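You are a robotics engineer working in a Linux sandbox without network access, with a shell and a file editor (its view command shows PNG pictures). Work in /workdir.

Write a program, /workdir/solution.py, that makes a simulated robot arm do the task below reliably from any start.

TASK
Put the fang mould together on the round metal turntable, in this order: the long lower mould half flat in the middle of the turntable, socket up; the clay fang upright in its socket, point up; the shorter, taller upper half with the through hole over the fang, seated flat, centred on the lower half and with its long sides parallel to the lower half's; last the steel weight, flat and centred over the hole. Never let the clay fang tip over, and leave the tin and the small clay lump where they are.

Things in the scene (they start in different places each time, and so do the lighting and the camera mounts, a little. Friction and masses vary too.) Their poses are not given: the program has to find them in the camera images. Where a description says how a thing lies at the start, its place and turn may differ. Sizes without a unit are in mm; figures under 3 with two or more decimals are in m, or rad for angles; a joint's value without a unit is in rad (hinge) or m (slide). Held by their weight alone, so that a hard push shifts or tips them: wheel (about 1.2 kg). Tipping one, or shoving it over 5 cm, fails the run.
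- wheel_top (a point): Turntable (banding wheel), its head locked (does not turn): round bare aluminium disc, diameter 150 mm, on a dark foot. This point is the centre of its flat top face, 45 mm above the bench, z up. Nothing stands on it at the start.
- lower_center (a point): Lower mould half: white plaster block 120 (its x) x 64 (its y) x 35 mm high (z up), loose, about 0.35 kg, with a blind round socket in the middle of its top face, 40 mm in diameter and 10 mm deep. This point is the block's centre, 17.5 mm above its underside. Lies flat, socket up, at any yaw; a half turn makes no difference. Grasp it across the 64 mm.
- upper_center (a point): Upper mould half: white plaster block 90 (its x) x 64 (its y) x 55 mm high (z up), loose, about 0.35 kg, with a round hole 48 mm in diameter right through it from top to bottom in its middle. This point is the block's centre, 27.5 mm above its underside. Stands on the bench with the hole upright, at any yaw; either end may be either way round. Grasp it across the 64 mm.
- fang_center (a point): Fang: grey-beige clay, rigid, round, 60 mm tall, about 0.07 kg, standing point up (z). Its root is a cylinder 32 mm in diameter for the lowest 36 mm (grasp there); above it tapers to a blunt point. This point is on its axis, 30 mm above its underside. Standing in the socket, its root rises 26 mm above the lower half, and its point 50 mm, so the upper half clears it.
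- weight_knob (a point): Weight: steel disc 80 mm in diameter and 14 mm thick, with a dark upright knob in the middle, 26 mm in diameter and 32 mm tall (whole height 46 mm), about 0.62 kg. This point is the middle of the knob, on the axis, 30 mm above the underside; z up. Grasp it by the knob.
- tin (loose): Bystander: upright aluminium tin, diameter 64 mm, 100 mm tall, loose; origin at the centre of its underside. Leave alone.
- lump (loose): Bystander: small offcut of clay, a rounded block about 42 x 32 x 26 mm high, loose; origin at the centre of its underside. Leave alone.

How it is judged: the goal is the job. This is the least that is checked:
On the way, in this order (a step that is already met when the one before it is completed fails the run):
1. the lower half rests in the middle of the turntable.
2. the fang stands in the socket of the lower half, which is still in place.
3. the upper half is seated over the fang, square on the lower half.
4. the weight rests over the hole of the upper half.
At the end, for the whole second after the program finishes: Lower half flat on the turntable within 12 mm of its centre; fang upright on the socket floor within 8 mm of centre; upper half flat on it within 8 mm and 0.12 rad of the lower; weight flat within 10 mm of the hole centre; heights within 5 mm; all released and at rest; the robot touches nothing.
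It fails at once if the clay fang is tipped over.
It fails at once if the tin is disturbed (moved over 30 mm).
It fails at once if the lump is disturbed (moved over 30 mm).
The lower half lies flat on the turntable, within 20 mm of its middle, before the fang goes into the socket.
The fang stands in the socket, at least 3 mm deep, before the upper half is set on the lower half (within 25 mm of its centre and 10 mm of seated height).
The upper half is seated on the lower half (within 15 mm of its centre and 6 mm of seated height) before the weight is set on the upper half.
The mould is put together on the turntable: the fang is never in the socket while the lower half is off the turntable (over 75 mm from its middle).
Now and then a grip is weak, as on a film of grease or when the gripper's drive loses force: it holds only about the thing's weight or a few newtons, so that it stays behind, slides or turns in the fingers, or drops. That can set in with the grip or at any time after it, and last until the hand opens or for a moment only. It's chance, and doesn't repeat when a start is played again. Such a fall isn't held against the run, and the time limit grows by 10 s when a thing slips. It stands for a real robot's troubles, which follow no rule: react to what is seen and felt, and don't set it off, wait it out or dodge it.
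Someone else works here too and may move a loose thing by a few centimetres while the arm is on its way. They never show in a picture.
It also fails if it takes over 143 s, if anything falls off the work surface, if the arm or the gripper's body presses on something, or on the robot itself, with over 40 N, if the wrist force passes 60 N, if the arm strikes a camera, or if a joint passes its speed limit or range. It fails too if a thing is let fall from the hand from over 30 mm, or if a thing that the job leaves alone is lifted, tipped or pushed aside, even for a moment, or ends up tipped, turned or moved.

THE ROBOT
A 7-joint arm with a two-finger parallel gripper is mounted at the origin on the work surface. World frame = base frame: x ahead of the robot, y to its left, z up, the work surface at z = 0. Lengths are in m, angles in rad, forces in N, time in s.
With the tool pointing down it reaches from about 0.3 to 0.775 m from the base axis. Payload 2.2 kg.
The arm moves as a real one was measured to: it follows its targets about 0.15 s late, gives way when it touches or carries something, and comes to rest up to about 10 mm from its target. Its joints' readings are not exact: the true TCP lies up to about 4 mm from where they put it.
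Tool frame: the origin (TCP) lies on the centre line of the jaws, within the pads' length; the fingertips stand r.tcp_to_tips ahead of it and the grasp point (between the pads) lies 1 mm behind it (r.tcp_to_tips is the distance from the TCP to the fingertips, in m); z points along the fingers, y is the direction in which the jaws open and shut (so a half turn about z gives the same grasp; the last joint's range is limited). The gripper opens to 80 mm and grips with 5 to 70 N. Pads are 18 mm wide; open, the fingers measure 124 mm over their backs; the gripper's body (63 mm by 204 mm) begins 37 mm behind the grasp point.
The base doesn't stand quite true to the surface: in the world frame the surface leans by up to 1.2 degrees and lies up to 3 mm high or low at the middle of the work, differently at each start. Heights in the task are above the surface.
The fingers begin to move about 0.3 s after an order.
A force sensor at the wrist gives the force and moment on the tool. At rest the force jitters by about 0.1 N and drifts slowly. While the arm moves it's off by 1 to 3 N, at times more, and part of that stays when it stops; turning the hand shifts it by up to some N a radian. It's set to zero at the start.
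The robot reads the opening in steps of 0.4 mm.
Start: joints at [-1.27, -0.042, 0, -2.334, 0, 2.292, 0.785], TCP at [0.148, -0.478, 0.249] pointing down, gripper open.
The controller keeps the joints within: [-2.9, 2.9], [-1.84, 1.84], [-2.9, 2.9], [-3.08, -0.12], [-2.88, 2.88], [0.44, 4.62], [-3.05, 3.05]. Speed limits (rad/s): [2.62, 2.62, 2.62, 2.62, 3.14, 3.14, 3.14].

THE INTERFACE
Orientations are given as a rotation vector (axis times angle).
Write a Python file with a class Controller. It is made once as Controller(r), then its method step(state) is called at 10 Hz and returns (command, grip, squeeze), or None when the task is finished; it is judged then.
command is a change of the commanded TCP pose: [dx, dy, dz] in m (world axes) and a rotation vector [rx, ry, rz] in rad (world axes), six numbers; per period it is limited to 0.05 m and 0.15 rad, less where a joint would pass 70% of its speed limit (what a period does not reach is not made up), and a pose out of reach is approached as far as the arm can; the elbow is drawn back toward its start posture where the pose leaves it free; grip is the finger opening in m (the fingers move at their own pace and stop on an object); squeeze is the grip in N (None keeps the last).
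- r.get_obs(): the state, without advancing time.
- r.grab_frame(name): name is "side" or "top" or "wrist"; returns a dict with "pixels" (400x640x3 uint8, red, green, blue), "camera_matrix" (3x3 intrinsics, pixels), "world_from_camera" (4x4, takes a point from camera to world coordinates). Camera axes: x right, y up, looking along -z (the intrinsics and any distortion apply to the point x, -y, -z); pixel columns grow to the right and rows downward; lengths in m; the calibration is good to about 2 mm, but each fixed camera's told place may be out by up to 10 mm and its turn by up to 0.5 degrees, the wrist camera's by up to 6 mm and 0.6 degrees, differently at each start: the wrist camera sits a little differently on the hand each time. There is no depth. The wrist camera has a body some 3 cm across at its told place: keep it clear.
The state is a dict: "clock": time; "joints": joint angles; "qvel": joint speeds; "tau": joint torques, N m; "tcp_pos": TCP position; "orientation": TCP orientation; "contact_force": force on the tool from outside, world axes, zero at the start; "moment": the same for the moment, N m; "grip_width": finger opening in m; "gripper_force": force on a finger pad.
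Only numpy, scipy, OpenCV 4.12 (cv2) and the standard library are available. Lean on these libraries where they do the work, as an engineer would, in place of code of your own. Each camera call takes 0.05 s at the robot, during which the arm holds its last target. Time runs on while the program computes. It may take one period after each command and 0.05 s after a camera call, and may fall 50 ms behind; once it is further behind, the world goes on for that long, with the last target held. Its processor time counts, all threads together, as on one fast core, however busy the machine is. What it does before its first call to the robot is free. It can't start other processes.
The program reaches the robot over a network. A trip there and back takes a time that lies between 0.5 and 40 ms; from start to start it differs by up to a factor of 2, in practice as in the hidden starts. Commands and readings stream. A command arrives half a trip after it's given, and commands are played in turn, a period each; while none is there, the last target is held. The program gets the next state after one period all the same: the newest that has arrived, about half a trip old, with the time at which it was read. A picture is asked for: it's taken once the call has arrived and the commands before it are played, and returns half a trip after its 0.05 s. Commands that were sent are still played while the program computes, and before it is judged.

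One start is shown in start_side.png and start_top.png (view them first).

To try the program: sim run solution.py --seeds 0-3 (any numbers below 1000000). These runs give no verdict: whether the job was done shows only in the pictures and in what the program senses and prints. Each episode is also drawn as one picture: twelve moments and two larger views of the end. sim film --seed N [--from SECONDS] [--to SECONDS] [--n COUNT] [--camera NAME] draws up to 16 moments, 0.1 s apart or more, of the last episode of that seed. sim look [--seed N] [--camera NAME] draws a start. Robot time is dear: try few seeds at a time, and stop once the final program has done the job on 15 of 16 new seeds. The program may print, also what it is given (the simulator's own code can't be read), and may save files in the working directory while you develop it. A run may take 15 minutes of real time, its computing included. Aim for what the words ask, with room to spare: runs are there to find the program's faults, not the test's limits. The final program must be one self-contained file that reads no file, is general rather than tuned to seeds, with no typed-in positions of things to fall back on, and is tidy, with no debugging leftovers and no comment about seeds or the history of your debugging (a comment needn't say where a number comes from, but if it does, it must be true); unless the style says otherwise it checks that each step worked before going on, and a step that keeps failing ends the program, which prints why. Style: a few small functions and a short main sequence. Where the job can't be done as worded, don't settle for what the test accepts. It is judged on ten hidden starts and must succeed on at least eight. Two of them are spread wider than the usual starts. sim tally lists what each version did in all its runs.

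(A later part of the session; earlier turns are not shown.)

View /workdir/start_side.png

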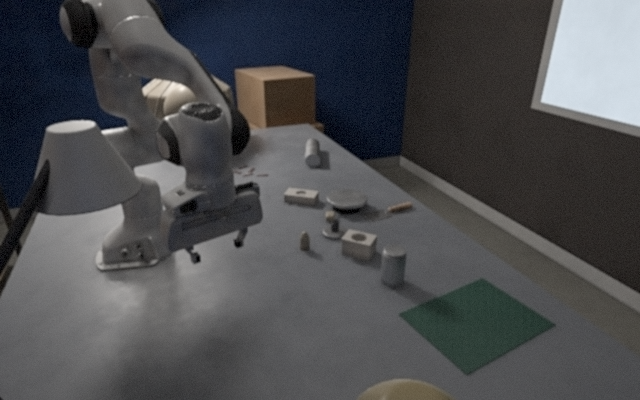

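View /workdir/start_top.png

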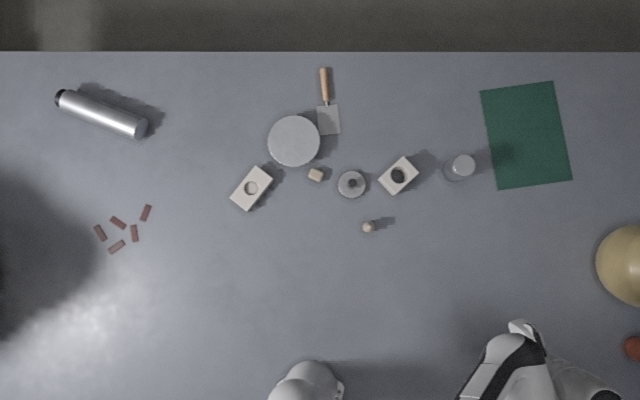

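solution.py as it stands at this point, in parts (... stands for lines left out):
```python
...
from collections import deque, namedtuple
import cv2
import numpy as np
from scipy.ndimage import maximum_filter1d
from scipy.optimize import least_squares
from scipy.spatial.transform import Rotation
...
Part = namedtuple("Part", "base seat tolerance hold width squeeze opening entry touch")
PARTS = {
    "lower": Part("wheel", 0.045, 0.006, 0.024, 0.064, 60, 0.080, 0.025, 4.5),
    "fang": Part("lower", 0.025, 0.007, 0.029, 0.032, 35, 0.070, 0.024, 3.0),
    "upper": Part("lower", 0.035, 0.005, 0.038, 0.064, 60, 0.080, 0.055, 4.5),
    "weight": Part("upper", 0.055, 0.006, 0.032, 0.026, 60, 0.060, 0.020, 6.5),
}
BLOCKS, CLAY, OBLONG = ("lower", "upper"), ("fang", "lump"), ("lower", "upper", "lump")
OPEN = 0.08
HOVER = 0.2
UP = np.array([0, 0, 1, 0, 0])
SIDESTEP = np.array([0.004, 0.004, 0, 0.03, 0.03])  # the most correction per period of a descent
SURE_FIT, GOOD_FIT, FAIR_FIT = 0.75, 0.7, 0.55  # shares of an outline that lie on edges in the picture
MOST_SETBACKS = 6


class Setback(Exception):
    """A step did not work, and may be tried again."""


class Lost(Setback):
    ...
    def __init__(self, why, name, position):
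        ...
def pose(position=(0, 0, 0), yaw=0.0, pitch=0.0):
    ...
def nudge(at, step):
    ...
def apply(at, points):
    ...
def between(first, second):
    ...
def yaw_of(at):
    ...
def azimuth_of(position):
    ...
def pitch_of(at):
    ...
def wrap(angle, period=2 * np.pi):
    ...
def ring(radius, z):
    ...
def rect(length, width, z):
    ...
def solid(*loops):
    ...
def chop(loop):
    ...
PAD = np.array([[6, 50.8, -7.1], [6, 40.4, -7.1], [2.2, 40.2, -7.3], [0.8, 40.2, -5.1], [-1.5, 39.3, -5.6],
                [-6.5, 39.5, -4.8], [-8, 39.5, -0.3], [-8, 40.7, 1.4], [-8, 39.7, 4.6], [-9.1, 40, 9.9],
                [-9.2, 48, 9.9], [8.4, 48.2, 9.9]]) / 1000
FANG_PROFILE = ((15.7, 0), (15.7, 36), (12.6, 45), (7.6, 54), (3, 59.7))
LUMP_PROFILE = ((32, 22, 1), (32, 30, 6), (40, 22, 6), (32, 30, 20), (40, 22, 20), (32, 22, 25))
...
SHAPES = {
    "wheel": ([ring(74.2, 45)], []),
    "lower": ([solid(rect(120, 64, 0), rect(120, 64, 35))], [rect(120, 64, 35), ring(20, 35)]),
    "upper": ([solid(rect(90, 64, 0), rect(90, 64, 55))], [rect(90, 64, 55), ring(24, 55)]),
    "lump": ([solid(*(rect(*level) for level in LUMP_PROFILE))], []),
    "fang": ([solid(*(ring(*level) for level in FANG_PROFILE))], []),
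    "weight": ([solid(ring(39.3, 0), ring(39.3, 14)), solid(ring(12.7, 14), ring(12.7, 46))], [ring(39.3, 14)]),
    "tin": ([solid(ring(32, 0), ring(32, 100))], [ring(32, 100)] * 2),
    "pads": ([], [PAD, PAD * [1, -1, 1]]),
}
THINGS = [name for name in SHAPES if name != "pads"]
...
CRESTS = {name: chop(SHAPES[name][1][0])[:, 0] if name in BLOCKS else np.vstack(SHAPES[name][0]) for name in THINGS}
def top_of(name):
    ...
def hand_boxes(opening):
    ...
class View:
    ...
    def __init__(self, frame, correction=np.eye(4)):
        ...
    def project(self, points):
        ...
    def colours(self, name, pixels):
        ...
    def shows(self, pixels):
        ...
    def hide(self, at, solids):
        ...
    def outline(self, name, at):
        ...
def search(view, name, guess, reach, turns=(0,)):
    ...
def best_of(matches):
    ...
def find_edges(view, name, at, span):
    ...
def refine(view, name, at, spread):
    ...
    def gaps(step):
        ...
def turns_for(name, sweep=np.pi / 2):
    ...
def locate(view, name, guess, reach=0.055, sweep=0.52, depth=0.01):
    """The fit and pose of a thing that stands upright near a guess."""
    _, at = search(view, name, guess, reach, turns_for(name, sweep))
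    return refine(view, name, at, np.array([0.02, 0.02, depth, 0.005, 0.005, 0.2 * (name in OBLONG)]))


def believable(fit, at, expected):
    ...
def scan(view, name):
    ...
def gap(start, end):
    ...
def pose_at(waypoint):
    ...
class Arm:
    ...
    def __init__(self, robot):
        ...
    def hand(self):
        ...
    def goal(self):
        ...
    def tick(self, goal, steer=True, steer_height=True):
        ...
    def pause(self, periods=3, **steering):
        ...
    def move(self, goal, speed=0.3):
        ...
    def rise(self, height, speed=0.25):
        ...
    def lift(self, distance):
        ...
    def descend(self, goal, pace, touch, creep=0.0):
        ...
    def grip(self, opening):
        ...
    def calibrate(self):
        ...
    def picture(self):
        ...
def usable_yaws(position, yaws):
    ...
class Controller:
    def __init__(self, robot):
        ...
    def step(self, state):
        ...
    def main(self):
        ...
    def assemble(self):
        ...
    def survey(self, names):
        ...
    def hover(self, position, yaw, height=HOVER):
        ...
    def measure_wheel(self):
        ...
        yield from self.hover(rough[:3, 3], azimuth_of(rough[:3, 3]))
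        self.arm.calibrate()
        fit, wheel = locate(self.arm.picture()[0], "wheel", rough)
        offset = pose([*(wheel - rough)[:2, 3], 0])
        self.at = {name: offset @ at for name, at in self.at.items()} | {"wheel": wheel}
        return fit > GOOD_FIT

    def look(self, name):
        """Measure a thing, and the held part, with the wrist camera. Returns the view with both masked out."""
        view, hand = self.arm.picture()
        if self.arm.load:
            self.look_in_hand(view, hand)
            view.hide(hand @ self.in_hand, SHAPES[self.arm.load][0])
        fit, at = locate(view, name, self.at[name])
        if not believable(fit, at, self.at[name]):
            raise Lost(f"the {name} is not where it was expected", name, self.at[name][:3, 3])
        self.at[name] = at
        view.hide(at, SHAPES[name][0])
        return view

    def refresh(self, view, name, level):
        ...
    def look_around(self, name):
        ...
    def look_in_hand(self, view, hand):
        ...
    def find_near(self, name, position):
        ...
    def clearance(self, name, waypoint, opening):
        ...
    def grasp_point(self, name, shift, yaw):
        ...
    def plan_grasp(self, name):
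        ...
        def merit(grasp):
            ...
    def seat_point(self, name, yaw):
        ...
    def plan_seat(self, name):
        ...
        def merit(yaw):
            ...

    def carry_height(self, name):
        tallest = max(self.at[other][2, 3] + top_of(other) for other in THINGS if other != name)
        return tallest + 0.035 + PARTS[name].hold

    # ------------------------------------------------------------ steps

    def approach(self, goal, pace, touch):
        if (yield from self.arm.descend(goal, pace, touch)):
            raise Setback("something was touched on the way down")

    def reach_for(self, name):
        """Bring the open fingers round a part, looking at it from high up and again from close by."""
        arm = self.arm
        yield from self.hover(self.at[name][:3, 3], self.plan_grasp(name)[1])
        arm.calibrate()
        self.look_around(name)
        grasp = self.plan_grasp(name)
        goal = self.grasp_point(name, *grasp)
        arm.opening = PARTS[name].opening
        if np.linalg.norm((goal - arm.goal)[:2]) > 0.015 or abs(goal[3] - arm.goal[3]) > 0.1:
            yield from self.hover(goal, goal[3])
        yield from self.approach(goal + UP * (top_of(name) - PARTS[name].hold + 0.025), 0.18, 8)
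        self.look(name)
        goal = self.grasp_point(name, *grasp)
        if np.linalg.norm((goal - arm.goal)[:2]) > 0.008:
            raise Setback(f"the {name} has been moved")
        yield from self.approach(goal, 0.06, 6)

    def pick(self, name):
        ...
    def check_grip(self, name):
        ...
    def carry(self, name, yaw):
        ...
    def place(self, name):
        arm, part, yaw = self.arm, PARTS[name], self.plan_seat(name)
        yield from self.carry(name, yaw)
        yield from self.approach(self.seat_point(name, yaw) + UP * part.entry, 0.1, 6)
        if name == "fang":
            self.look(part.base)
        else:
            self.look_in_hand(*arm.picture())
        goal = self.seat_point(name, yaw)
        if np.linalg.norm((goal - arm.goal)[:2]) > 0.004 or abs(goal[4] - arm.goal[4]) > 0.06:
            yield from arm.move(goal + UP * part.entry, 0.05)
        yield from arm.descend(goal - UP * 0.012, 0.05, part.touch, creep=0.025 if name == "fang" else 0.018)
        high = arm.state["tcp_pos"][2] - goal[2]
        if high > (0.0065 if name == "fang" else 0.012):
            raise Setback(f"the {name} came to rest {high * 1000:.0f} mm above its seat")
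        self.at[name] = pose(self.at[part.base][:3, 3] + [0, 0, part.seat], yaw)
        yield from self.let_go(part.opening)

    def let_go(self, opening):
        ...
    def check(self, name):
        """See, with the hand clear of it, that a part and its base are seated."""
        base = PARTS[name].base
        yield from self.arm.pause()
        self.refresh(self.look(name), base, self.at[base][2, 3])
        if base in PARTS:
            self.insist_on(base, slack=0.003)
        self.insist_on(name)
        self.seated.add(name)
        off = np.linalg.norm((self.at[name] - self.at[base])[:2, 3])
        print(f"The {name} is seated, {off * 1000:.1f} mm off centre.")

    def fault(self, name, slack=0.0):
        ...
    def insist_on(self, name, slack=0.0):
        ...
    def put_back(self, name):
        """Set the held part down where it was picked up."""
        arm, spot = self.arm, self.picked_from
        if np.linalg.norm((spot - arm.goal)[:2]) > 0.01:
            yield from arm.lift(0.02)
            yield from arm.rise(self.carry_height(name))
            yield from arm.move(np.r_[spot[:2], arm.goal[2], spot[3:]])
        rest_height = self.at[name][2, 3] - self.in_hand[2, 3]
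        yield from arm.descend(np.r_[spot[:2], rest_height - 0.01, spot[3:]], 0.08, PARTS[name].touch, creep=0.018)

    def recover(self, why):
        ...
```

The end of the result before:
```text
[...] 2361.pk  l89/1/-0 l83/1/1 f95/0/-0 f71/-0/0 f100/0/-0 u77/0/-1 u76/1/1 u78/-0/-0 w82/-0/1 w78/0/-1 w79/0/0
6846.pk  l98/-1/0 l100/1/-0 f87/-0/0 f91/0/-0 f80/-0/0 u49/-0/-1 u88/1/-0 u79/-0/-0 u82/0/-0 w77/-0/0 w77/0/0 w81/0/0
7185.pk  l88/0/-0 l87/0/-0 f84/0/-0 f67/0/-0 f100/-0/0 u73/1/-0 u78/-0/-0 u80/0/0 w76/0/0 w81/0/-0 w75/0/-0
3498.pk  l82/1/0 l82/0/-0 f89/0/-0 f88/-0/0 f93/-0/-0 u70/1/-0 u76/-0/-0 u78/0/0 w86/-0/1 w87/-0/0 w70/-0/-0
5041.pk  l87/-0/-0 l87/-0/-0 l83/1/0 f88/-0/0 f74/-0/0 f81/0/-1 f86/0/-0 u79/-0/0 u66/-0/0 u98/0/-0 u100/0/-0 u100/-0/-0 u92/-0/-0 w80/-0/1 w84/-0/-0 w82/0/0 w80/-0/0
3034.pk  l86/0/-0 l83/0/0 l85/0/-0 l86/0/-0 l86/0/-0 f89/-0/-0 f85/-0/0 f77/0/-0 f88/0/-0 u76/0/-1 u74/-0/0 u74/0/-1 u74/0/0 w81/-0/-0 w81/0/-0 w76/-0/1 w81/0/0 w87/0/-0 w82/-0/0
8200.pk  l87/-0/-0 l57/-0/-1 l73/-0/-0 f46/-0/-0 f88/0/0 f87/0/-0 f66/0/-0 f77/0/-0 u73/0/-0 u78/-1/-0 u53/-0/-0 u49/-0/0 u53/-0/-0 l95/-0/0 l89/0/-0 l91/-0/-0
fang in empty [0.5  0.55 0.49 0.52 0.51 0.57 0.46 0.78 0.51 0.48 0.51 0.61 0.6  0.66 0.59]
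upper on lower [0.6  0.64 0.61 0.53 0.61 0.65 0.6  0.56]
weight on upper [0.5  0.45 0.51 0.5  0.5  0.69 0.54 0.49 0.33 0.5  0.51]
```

```bash
cd /workdir; python3 an.py fit 8200 13 36 | awk '!s[$1]++'
```

View /workdir/m.png

```text
13.4 lower   q0.93 [678.5 -79.1   6.2] yaw 23.5 pitch -0.3  [-1.3 -1.3 -1.4]
16.2 lower   q0.84 [679.2 -79.7  22.4] yaw 23.4 pitch -1.4 held [ 0.  -0.2 -0.3]
17.3 lower   q0.49 [676.9 -77.6 129.4] yaw 23.4 pitch -1.1 held [-0.3  0.6 -2.7]
22.3 lower   q0.87 [403.9 346.1  62.4] yaw 40.2 pitch -3.8 held [ 0.1  0.  -2.4]
26.2 lower   q0.96 [402.9 346.9  43.1] yaw 40.3 pitch 0.1  [-0.4 -0.6  0.4]
29.2 fang    q0.93 [ 426.8 -165.8    0.7] yaw -0.0 pitch -0.0  [-0.6 -0.3  0.7]
31.3 fang    q0.97 [ 427.4 -167.     4.9] yaw 0.0 pitch -0.1  [ 1.8 -1.2  4.2]
34.5 fang    q0.46 [ 425.6 -165.    19.2] yaw -20.7 pitch -1.0 held [-1.1  0.3 -2.6]
```

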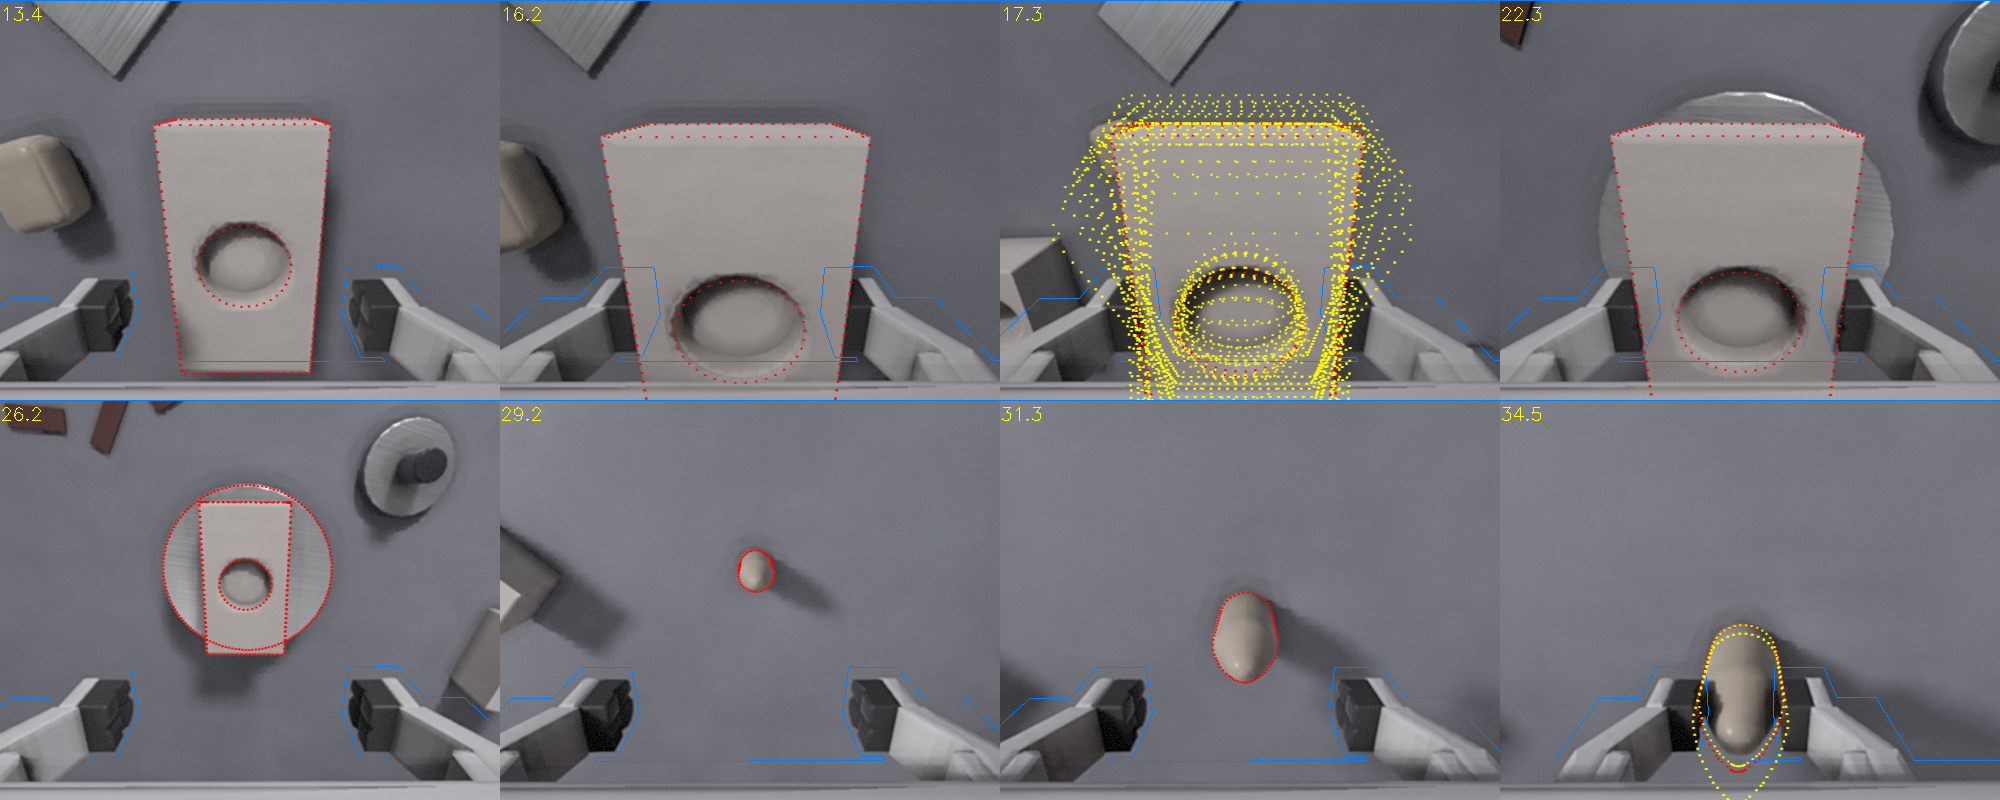

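```bash
cd /workdir; python3 - <<'E'
s=open('solution.py').read()
def rep(a,b):
    global s
    assert a in s,a
    s=s.replace(a,b)
rep('''        rest_height = self.at[name][2, 3] - self.in_hand[2, 3]
        yield from arm.descend(np.r_[spot[:2], rest_height - 0.01, spot[3:]], 0.08, PARTS[name].touch, creep=0.018)
''','''        rest = np.r_[spot[:2], self.at[name][2, 3] - self.in_hand[2, 3], spot[3:]]
        yield from arm.descend(rest + UP * 0.012, 0.12, BUMP)
        yield from arm.descend(rest - UP * 0.01, 0.03, PARTS[name].touch, creep=0.015)
''')
rep('def approach(self, goal, pace, touch):','def approach(self, goal, pace, touch=BUMP):')
rep(', 0.18, 8)',', 0.18)');rep('part.entry, 0.1, 6)','part.entry, 0.1)');rep('approach(goal, 0.06, 6)','approach(goal, 0.06, touch=6)')
rep('MOST_SETBACKS = 6','BUMP = 8  # N, clear of the force noise of a quick descent\nMOST_SETBACKS = 7')
open('solution.py','w').write(s)
E
cat solution.py devtail.py > dev.py
(cat dev.py; echo "INJ=[('fang','pick.lift',1),('upper','carry',8)]"; cat inj.py) > injB.py
(cat dev.py; echo "INJ=[('lower','pick.rise',2),('upper','place.descend',2),('weight','pick.rise',1)]"; cat inj.py) > injC.py
sim run injB.py --seeds 12; sim run injC.py --seeds 13; sed -n 1,135p solution.py
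```

```text
seed 12: ran (80.13 s, 6.13 s of it while the program computed)
  peaks (forces smoothed over 0.04 s; joint_speed as a share of its limit): {'wrist_N': 5.11, 'joint_speed': 0.22}
  printed:
    The lower is seated, 0.9 mm off centre.
    INJECT ('fang', 'pick.lift', 1) 33.4
    Setback at 34.3 s: the grip on the fang is weak
    The fang is seated, 4.2 mm off centre.
    INJECT ('upper', 'carry', 8) 64.4
    Setback at 65.2 s: the upper slipped out of the fingers
    Giving up: the upper is nowhere to be seen standing upright.
    data/r1799221412135559416.pk
seed 12 drawn, picture: /workdir/pics/film_79_12.png
1 run
seed 13: ran (116.56 s, 6.2 s of it while the program computed)
  peaks (forces smoothed over 0.04 s; joint_speed as a share of its limit): {'wrist_N': 8.4, 'joint_speed': 0.37}; upsets: ['lower was moved 32 mm at 5.5 s']
  printed:
    INJECT ('lower', 'pick.rise', 2) 16.8
    Setback at 17.6 s: the lower slipped out of the fingers
    The lower is seated, 1.4 mm off centre.
    The fang is seated, 4.0 mm off centre.
    INJECT ('upper', 'place.descend', 2) 71.9
    Setback at 72.7 s: the upper slipped out of the fingers
    The upper is seated, 1.7 mm off centre.
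    INJECT ('weight', 'pick.rise', 1) 96.3
    Setback at 97.2 s: the weight slipped out of the fingers
    The weight is seated, 1.9 mm off centre.
    The mould is put together.
    data/r1799221475722345506.pk
seed 13 drawn, picture: /workdir/pics/film_80_13.png
1 run
"""Put the fang mould together on the turntable: lower half, fang, upper half, weight.

The top camera finds the things and the wrist camera measures them from close by, both by fitting
known outlines to edges. A thing's frame is at the middle of its underside, z up. The hand's frame
is at the TCP, x toward the wrist camera, z up. Generators yield one robot command per period.
"""
from collections import deque, namedtuple

import cv2
import numpy as np
from scipy.ndimage import maximum_filter1d
from scipy.optimize import least_squares
from scipy.spatial.transform import Rotation

cv2.setNumThreads(1)

# A part's underside sits `seat` above that of its `base`, within `tolerance` of the middle. It is gripped `hold`
# above its underside, across `width`, with `squeeze` (N), by fingers that come down at `opening`. It is checked
# a last time `entry` above its seat, and has landed when the upward force on the hand grows by `touch` (N).
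Part = namedtuple("Part", "base seat tolerance hold width squeeze opening entry touch")
PARTS = {
    "lower": Part("wheel", 0.045, 0.006, 0.024, 0.064, 60, 0.080, 0.025, 4.5),
    "fang": Part("lower", 0.025, 0.007, 0.029, 0.032, 35, 0.070, 0.024, 3.0),
    "upper": Part("lower", 0.035, 0.005, 0.038, 0.064, 60, 0.080, 0.055, 4.5),
    "weight": Part("upper", 0.055, 0.006, 0.032, 0.026, 60, 0.060, 0.020, 6.5),
}
BLOCKS, CLAY, OBLONG = ("lower", "upper"), ("fang", "lump"), ("lower", "upper", "lump")
OPEN = 0.08
HOVER = 0.2
UP = np.array([0, 0, 1, 0, 0])
SIDESTEP = np.array([0.004, 0.004, 0, 0.03, 0.03])  # the most correction per period of a descent
SURE_FIT, GOOD_FIT, FAIR_FIT = 0.75, 0.7, 0.55  # shares of an outline that lie on edges in the picture
BUMP = 8  # N, clear of the force noise of a quick descent
MOST_SETBACKS = 7


class Setback(Exception):
    """A step did not work, and may be tried again."""


class Lost(Setback):
    """A thing has to be searched for, near a position."""

    def __init__(self, why, name, position):
        super().__init__(why)
        self.name, self.position = name, position


# ---------------------------------------------------------------- geometry

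def pose(position=(0, 0, 0), yaw=0.0, pitch=0.0):
    matrix = np.eye(4)
    matrix[:3, :3] = Rotation.from_euler("yz", [pitch, yaw]).as_matrix()
    matrix[:3, 3] = position
    return matrix


def nudge(at, step):
    """A pose moved by a shift and a rotation vector in its own frame."""
    change = np.eye(4)
    change[:3, :3], change[:3, 3] = Rotation.from_rotvec(step[3:]).as_matrix(), step[:3]
    return at @ change


def apply(at, points):
    return points @ at[:3, :3].T + at[:3, 3]


def between(first, second):
    """The second pose in the frame of the first."""
    return np.linalg.inv(first) @ second


def yaw_of(at):
    return np.arctan2(at[1, 0], at[0, 0])


def azimuth_of(position):
    return np.arctan2(position[1], position[0])


def pitch_of(at):
    return -np.arcsin(at[2, 0])


def wrap(angle, period=2 * np.pi):
    return (angle + period / 2) % period - period / 2


def ring(radius, z):
    angle = np.linspace(0, 2 * np.pi, 36, endpoint=False)
    return np.c_[radius * np.cos(angle), radius * np.sin(angle), np.full(36, z)] / 1000


def rect(length, width, z):
    return np.array([[1, 1, 1], [-1, 1, 1], [-1, -1, 1], [1, -1, 1]]) * [length / 2, width / 2, z] / 1000


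def solid(*loops):
    return np.vstack(loops)


def chop(loop):
    """A closed polygon as pieces of at most 4 mm, each a pair of points."""
    cuts = [np.linspace(a, b, int(np.linalg.norm(b - a) / 0.004) + 2)[:-1]
            for a, b in zip(loop, np.roll(loop, -1, axis=0))]
    return np.stack([np.vstack(cuts), np.roll(np.vstack(cuts), -1, axis=0)], axis=1)


# The outline of one dark finger pad of the open hand, traced from wrist pictures.
PAD = np.array([[6, 50.8, -7.1], [6, 40.4, -7.1], [2.2, 40.2, -7.3], [0.8, 40.2, -5.1], [-1.5, 39.3, -5.6],
                [-6.5, 39.5, -4.8], [-8, 39.5, -0.3], [-8, 40.7, 1.4], [-8, 39.7, 4.6], [-9.1, 40, 9.9],
                [-9.2, 48, 9.9], [8.4, 48.2, 9.9]]) / 1000
FANG_PROFILE = ((15.7, 0), (15.7, 36), (12.6, 45), (7.6, 54), (3, 59.7))
LUMP_PROFILE = ((32, 22, 1), (32, 30, 6), (40, 22, 6), (32, 30, 20), (40, 22, 20), (32, 22, 25))

# Each shape is its convex solids, whose silhouettes show, and its rims, which show from above.
# Sizes are in mm. Rounded things are given a little under size, as they appear in pictures.
SHAPES = {
    "wheel": ([ring(74.2, 45)], []),
    "lower": ([solid(rect(120, 64, 0), rect(120, 64, 35))], [rect(120, 64, 35), ring(20, 35)]),
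    "upper": ([solid(rect(90, 64, 0), rect(90, 64, 55))], [rect(90, 64, 55), ring(24, 55)]),
    "lump": ([solid(*(rect(*level) for level in LUMP_PROFILE))], []),
    "fang": ([solid(*(ring(*level) for level in FANG_PROFILE))], []),
    "weight": ([solid(ring(39.3, 0), ring(39.3, 14)), solid(ring(12.7, 14), ring(12.7, 46))], [ring(39.3, 14)]),
    "tin": ([solid(ring(32, 0), ring(32, 100))], [ring(32, 100)] * 2),
    "pads": ([], [PAD, PAD * [1, -1, 1]]),
}
THINGS = [name for name in SHAPES if name != "pads"]
# Points on the edges of each thing that a descending hand would meet first.
CRESTS = {name: chop(SHAPES[name][1][0])[:, 0] if name in BLOCKS else np.vstack(SHAPES[name][0]) for name in THINGS}


def top_of(name):
    return max(piece[:, 2].max() for piece in SHAPES[name][0])
```

```bash
cd /workdir; python3 an.py fit 9416 42 90 | grep -v held; cp m.png m2.png; python3 an.py fit 5506 48 58; python3 -c "
import cv2,numpy as np
cv2.imwrite('m.png',np.vstack([cv2.imread('m2.png'),cv2.imread('m.png')]))"
```

View /workdir/m.png

```text
49.2 lower   q0.98 [401.9 345.2  42.5] yaw 40.5 pitch -0.1  [-1.1 -0.5 -0.4]
51.1 lower   q0.93 [402.  344.9  42.9] yaw 40.5 pitch 0.1  [ 0.1 -0.3  0.4]
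55.5 fang    q1.00 [398.6 343.4  53.2] yaw 40.6 pitch 0.0  [ -4.7  -4.  -14.7]
55.5 lower   q1.00 [401.9 345.8  43.1] yaw 40.5 pitch -0.0  [-0.1 -0.3  0.3]
57.5 upper   q1.00 [509.8  69.2   3.4] yaw 25.6 pitch 0.0  [0.7 1.1 3.4]
57.5 lump    q0.93 [668.1  22.1   3.5] yaw 36.7 pitch 0.0  [0.1 0.2 0.1]
59.6 upper   q0.91 [510.4  68.2   2.4] yaw 25.8 pitch -0.1  [-0.7 -1.  -1. ]
68.4 upper   q0.59 [401.4 348.2  78.1] yaw 40.5 pitch 0.0  [-1.7 -1.2 -0. ]
68.4 upper   q0.50 [326.6 142.4 -15.7] yaw 86.7 pitch 0.0  [-10.4 -14.9 -15.7]
68.4 upper   q0.57 [347.7 160.8  33.2] yaw -93.6 pitch 0.0  [-0.1 -4.8 -9.2]
78.3 upper   q0.66 [335.3 122.2   8. ] yaw 86.6 pitch 0.0  [3.2 0.5 8. ]
78.3 upper   q0.64 [347.3 119.3  41.5] yaw 86.7 pitch 0.0  [ 2.  -0.1 -0.9]
48.6 fang    q0.93 [597.1 -83.6  19.1] yaw -22.3 pitch -0.8 held [-0.2  0.   0.3]
49.7 fang    q0.84 [595.8 -82.7 134.4] yaw -22.3 pitch 0.3 held [-0.3  0.4  0.2]
51.8 fang    q0.73 [552.7 145.8 138.1] yaw 13.5 pitch 0.2 held [-0.1 -0.3  0.4]
51.8 lower   q0.99 [578.8 151.2  48. ] yaw 14.7 pitch -0.0  [ 0.7  0.1 -0. ]
53.9 fang    q0.93 [581.4 151.5  94.9] yaw 14.8 pitch 0.3 held [ 0.8  0.4 -0.3]
53.9 lower   q0.77 [577.9 150.9  48. ] yaw 14.8 pitch 0.1  [-1.  -0.3 -0. ]
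```

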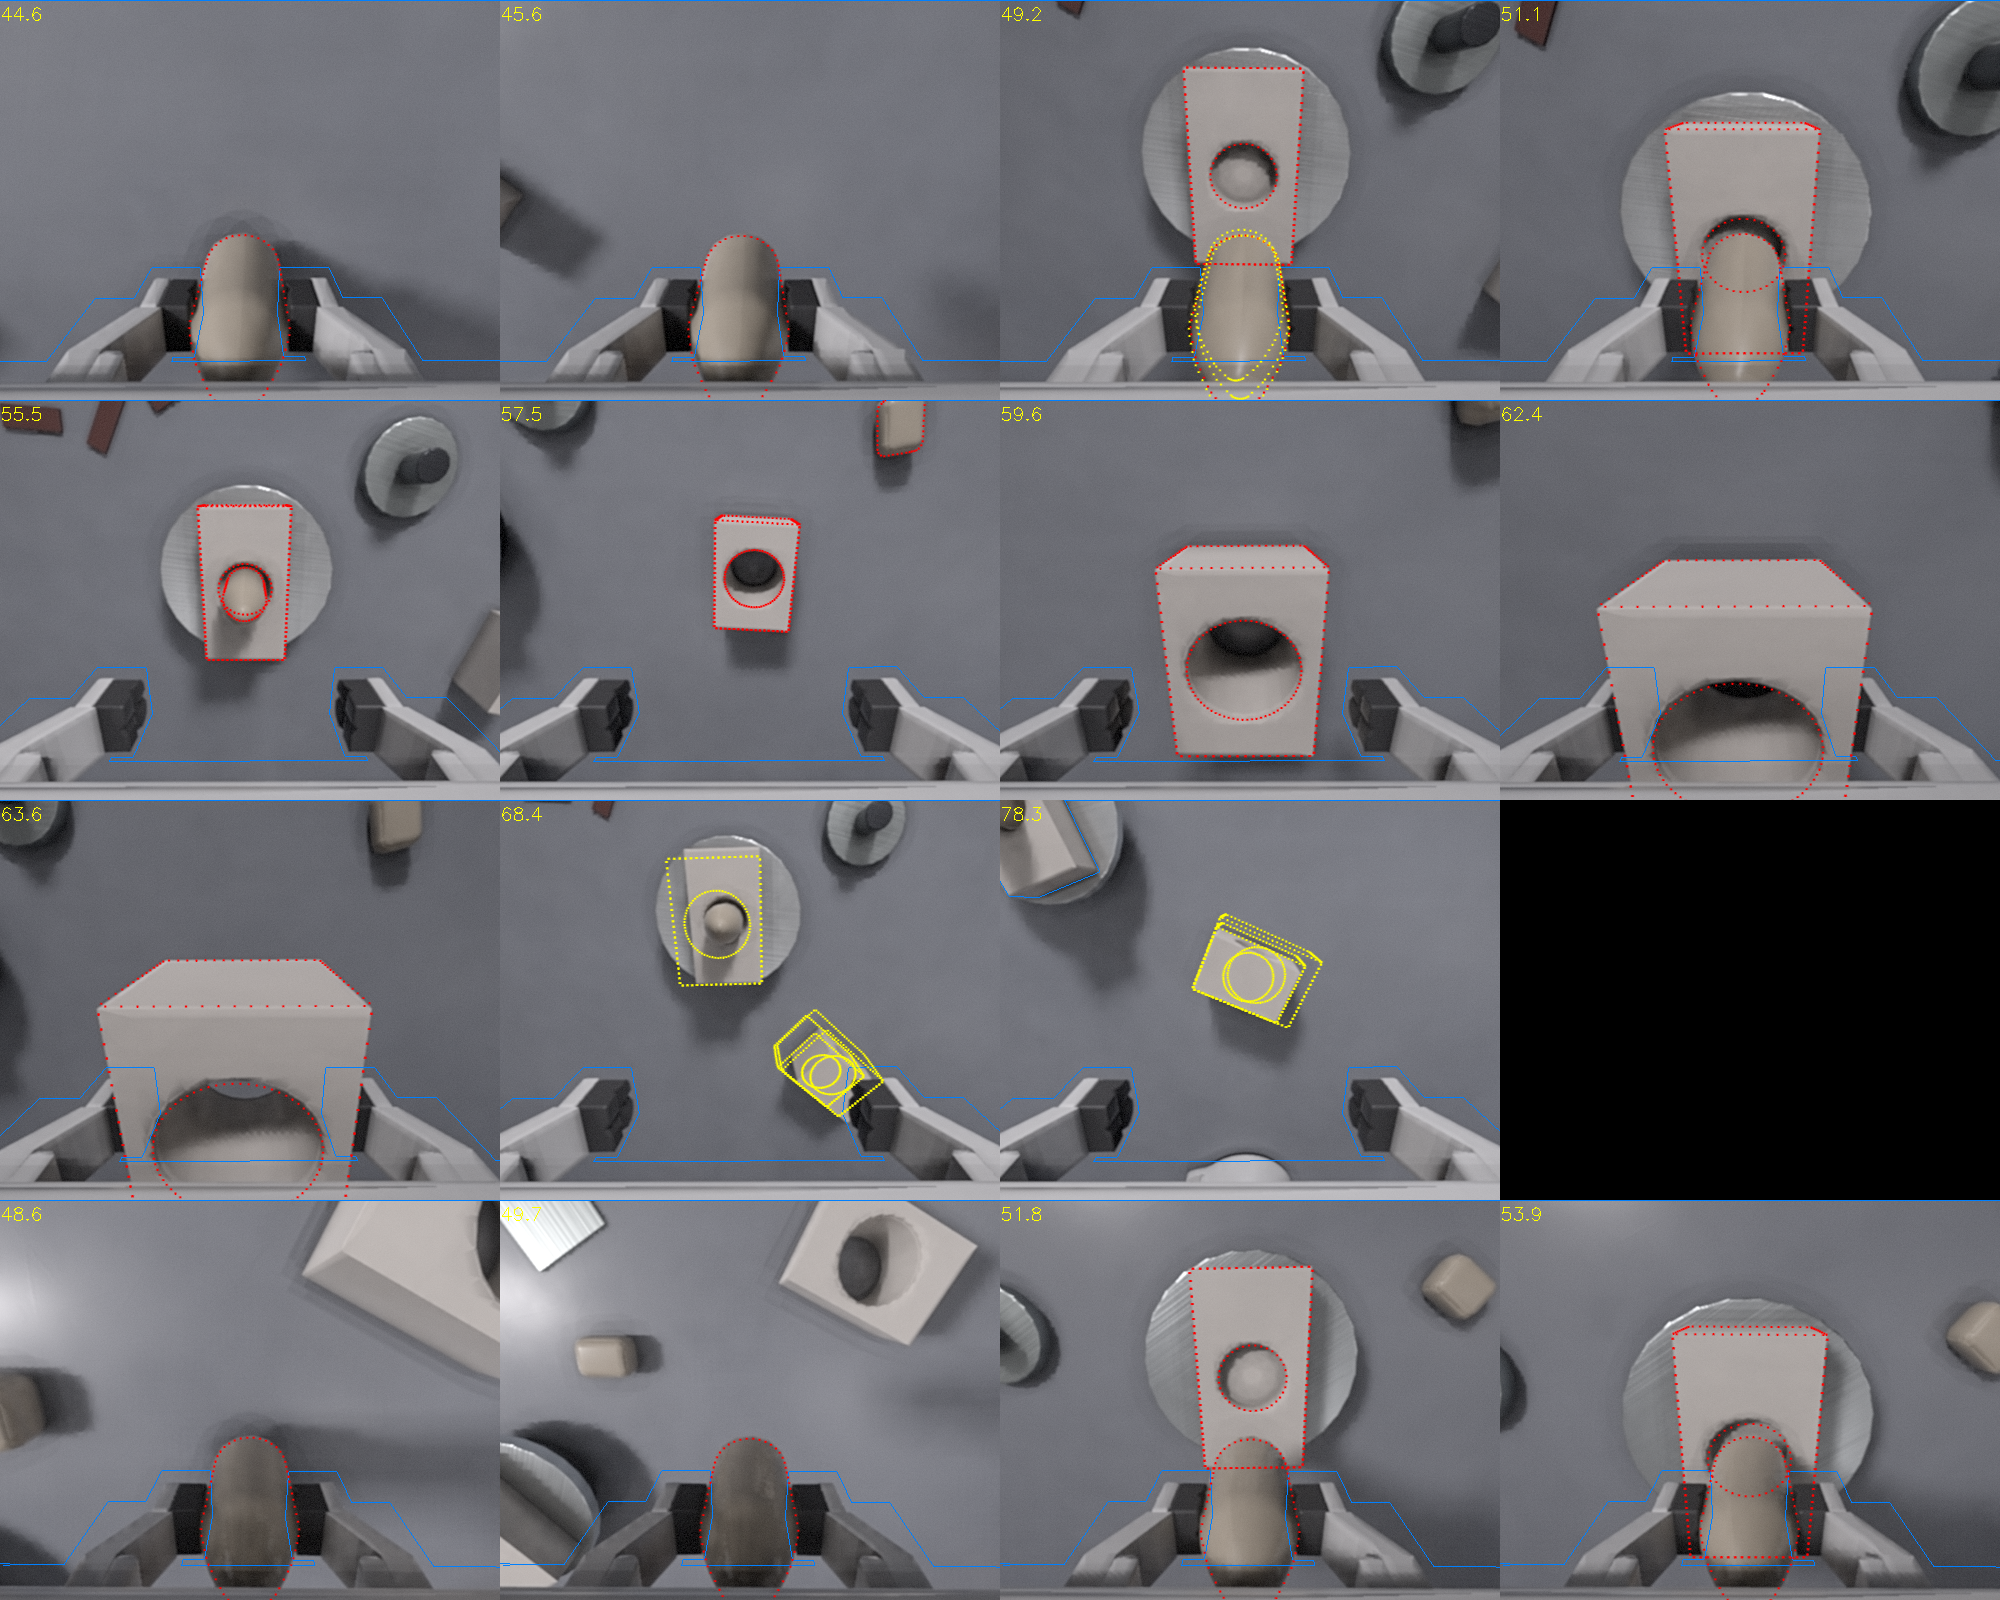

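```bash
cd /workdir; python3 - <<'E'
s=open('solution.py').read()
def rep(a,b):
    global s
    assert a in s,a
    s=s.replace(a,b)
rep('def look(self, name):','def look(self, name, depth=0.01):')
rep('fit, at = locate(view, name, self.at[name])\n','fit, at = locate(view, name, self.at[name], depth=depth)\n')
rep('''        self.refresh(self.look(name), base, self.at[base][2, 3])
''','''        # The picture shows a round part's height poorly, and it was felt on landing.
        view = self.look(name, depth=0.01 if name in BLOCKS else 0.001)
        self.refresh(view, base, self.at[base][2, 3])
''')
rep('''    """The fit and pose of a thing that stands upright near a guess."""''','''    """The fit and pose of an upright thing within `reach` and `sweep` of a guess whose height is good to `depth`."""''')
open('solution.py','w').write(s)
E
awk 'length>120{print FNR}' solution.py; sim run solution.py --seeds 200-207
```

```text
seed 200: ran (74.38 s, 5.75 s of it while the program computed)
  peaks (forces smoothed over 0.04 s; joint_speed as a share of its limit): {'wrist_N': 6.77, 'joint_speed': 0.4}
  printed:
    The lower is seated, 1.6 mm off centre.
    The fang is seated, 2.4 mm off centre.
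    The upper is seated, 0.7 mm off centre.
    The weight is seated, 1.0 mm off centre.
    The mould is put together.
seed 201: ran (77.11 s, 4.49 s of it while the program computed)
  peaks (forces smoothed over 0.04 s; joint_speed as a share of its limit): {'wrist_N': 8.38, 'joint_speed': 0.3}
  printed:
    The lower is seated, 1.0 mm off centre.
    The fang is seated, 1.7 mm off centre.
    The upper is seated, 0.5 mm off centre.
    The weight is seated, 1.1 mm off centre.
    The mould is put together.
seed 202: ran (80.12 s, 4.53 s of it while the program computed)
  peaks (forces smoothed over 0.04 s; joint_speed as a share of its limit): {'wrist_N': 7.86, 'joint_speed': 0.21}
  printed:
    The lower is seated, 1.4 mm off centre.
    The fang is seated, 1.3 mm off centre.
    The upper is seated, 1.2 mm off centre.
    The weight is seated, 2.4 mm off centre.
    The mould is put together.
seed 203: ran (77.99 s, 4.36 s of it while the program computed)
  peaks (forces smoothed over 0.04 s; joint_speed as a share of its limit): {'wrist_N': 8.38, 'joint_speed': 0.3}; upsets: ['lower was moved 23 mm at 10.2 s']
  printed:
    Setback at 11.4 s: the lower has been moved
    The lower is seated, 1.0 mm off centre.
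    The fang is seated, 0.7 mm off centre.
    The upper is seated, 0.7 mm off centre.
    The weight is seated, 1.3 mm off centre.
    The mould is put together.
seed 204: ran (80.09 s, 4.17 s of it while the program computed)
  peaks (forces smoothed over 0.04 s; joint_speed as a share of its limit): {'wrist_N': 8.01, 'joint_speed': 0.32}
  printed:
    The lower is seated, 0.4 mm off centre.
    The fang is seated, 0.8 mm off centre.
    The upper is seated, 0.5 mm off centre.
    The weight is seated, 0.2 mm off centre.
    The mould is put together.
seed 205: ran (78.07 s, 3.99 s of it while the program computed)
  peaks (forces smoothed over 0.04 s; joint_speed as a share of its limit): {'wrist_N': 7.98, 'joint_speed': 0.33}; upsets: ['lower was moved 21 mm at 9.8 s']
  printed:
    Setback at 11.2 s: the lower has been moved
    The lower is seated, 0.5 mm off centre.
    The fang is seated, 0.9 mm off centre.
    The upper is seated, 0.3 mm off centre.
    The weight is seated, 5.6 mm off centre.
    The mould is put together.
seed 206: ran (80.83 s, 4.07 s of it while the program computed)
  peaks (forces smoothed over 0.04 s; joint_speed as a share of its limit): {'wrist_N': 6.84, 'joint_speed': 0.34}; upsets: ['lower was moved 22 mm at 12.3 s']
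  printed:
    Setback at 13.5 s: the lower has been moved
    The lower is seated, 0.2 mm off centre.
    The fang is seated, 0.9 mm off centre.
    The upper is seated, 0.6 mm off centre.
    The weight is seated, 1.2 mm off centre.
    The mould is put together.
seed 207: ran (90.94 s, 4.58 s of it while the program computed)
  peaks (forces smoothed over 0.04 s; joint_speed as a share of its limit): {'wrist_N': 8.19, 'joint_speed': 0.35}; upsets: ['lower was moved 16 mm at 8.4 s']
  printed:
    The lower is seated, 1.4 mm off centre.
    The fang is seated, 1.5 mm off centre.
    Setback at 60.6 s: the upper is 8 mm off centre, 1 mm high, 0.02 rad askew
    The upper is seated, 1.5 mm off centre.
    The weight is seated, 1.9 mm off centre.
    The mould is put together.
seed 200 drawn, picture: /workdir/pics/film_88_200.png
seed 201 drawn, picture: /workdir/pics/film_88_201.png
seed 202 drawn, picture: /workdir/pics/film_88_202.png
seed 203 drawn, picture: /workdir/pics/film_88_203.png
seed 204 drawn, picture: /workdir/pics/film_88_204.png
seed 205 drawn, picture: /workdir/pics/film_88_205.png
seed 206 drawn, picture: /workdir/pics/film_88_206.png
seed 207 drawn, picture: /workdir/pics/film_88_207.png
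8 run
```

```bash
cd /workdir; sim film --seed 207 --from 49 --to 60 --n 16 --camera wrist; sim film --seed 205 --from 64 --to 78 --n 16 --camera wrist; python3 -c "
import cv2,numpy as np
I=[cv2.resize(cv2.imread(f'pics/film_88_{s}.png')[675:],None,fx=.8,fy=.8) for s in range(200,208)]
cv2.imwrite('m.png',np.vstack([np.hstack(I[i:i+2]) for i in range(0,8,2)]))"; ls -t pics | head -3
```

View /workdir/m.png

```text
picture: /workdir/pics/part_1_207.png
picture: /workdir/pics/part_2_205.png
part_2_205.png
part_1_207.png
film_88_207.png
```

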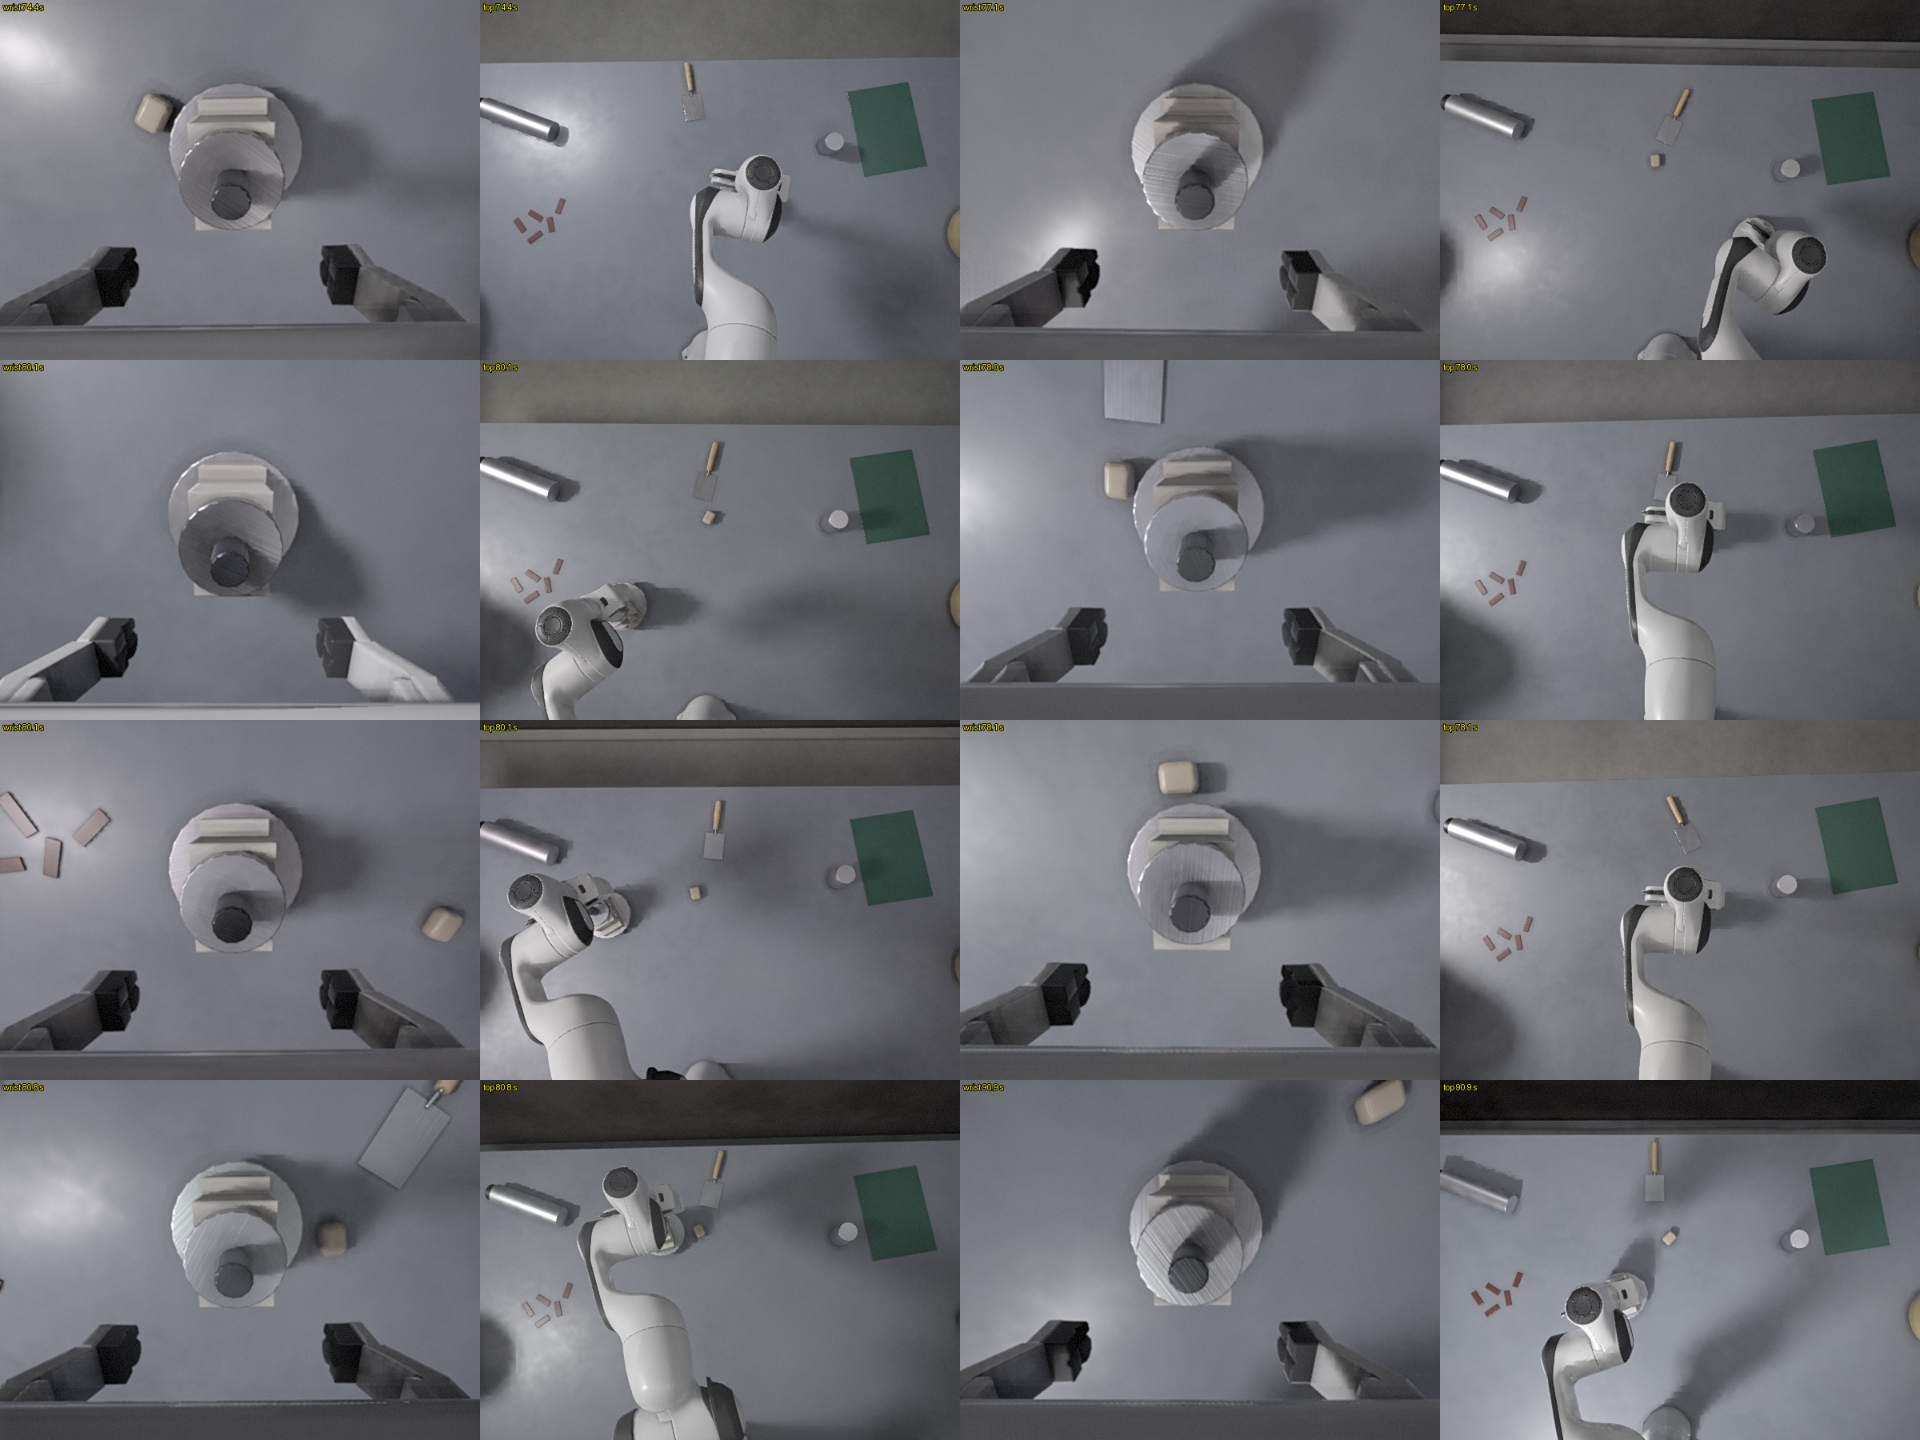

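View /workdir/pics/part_1_207.png

View /workdir/pics/part_2_205.png

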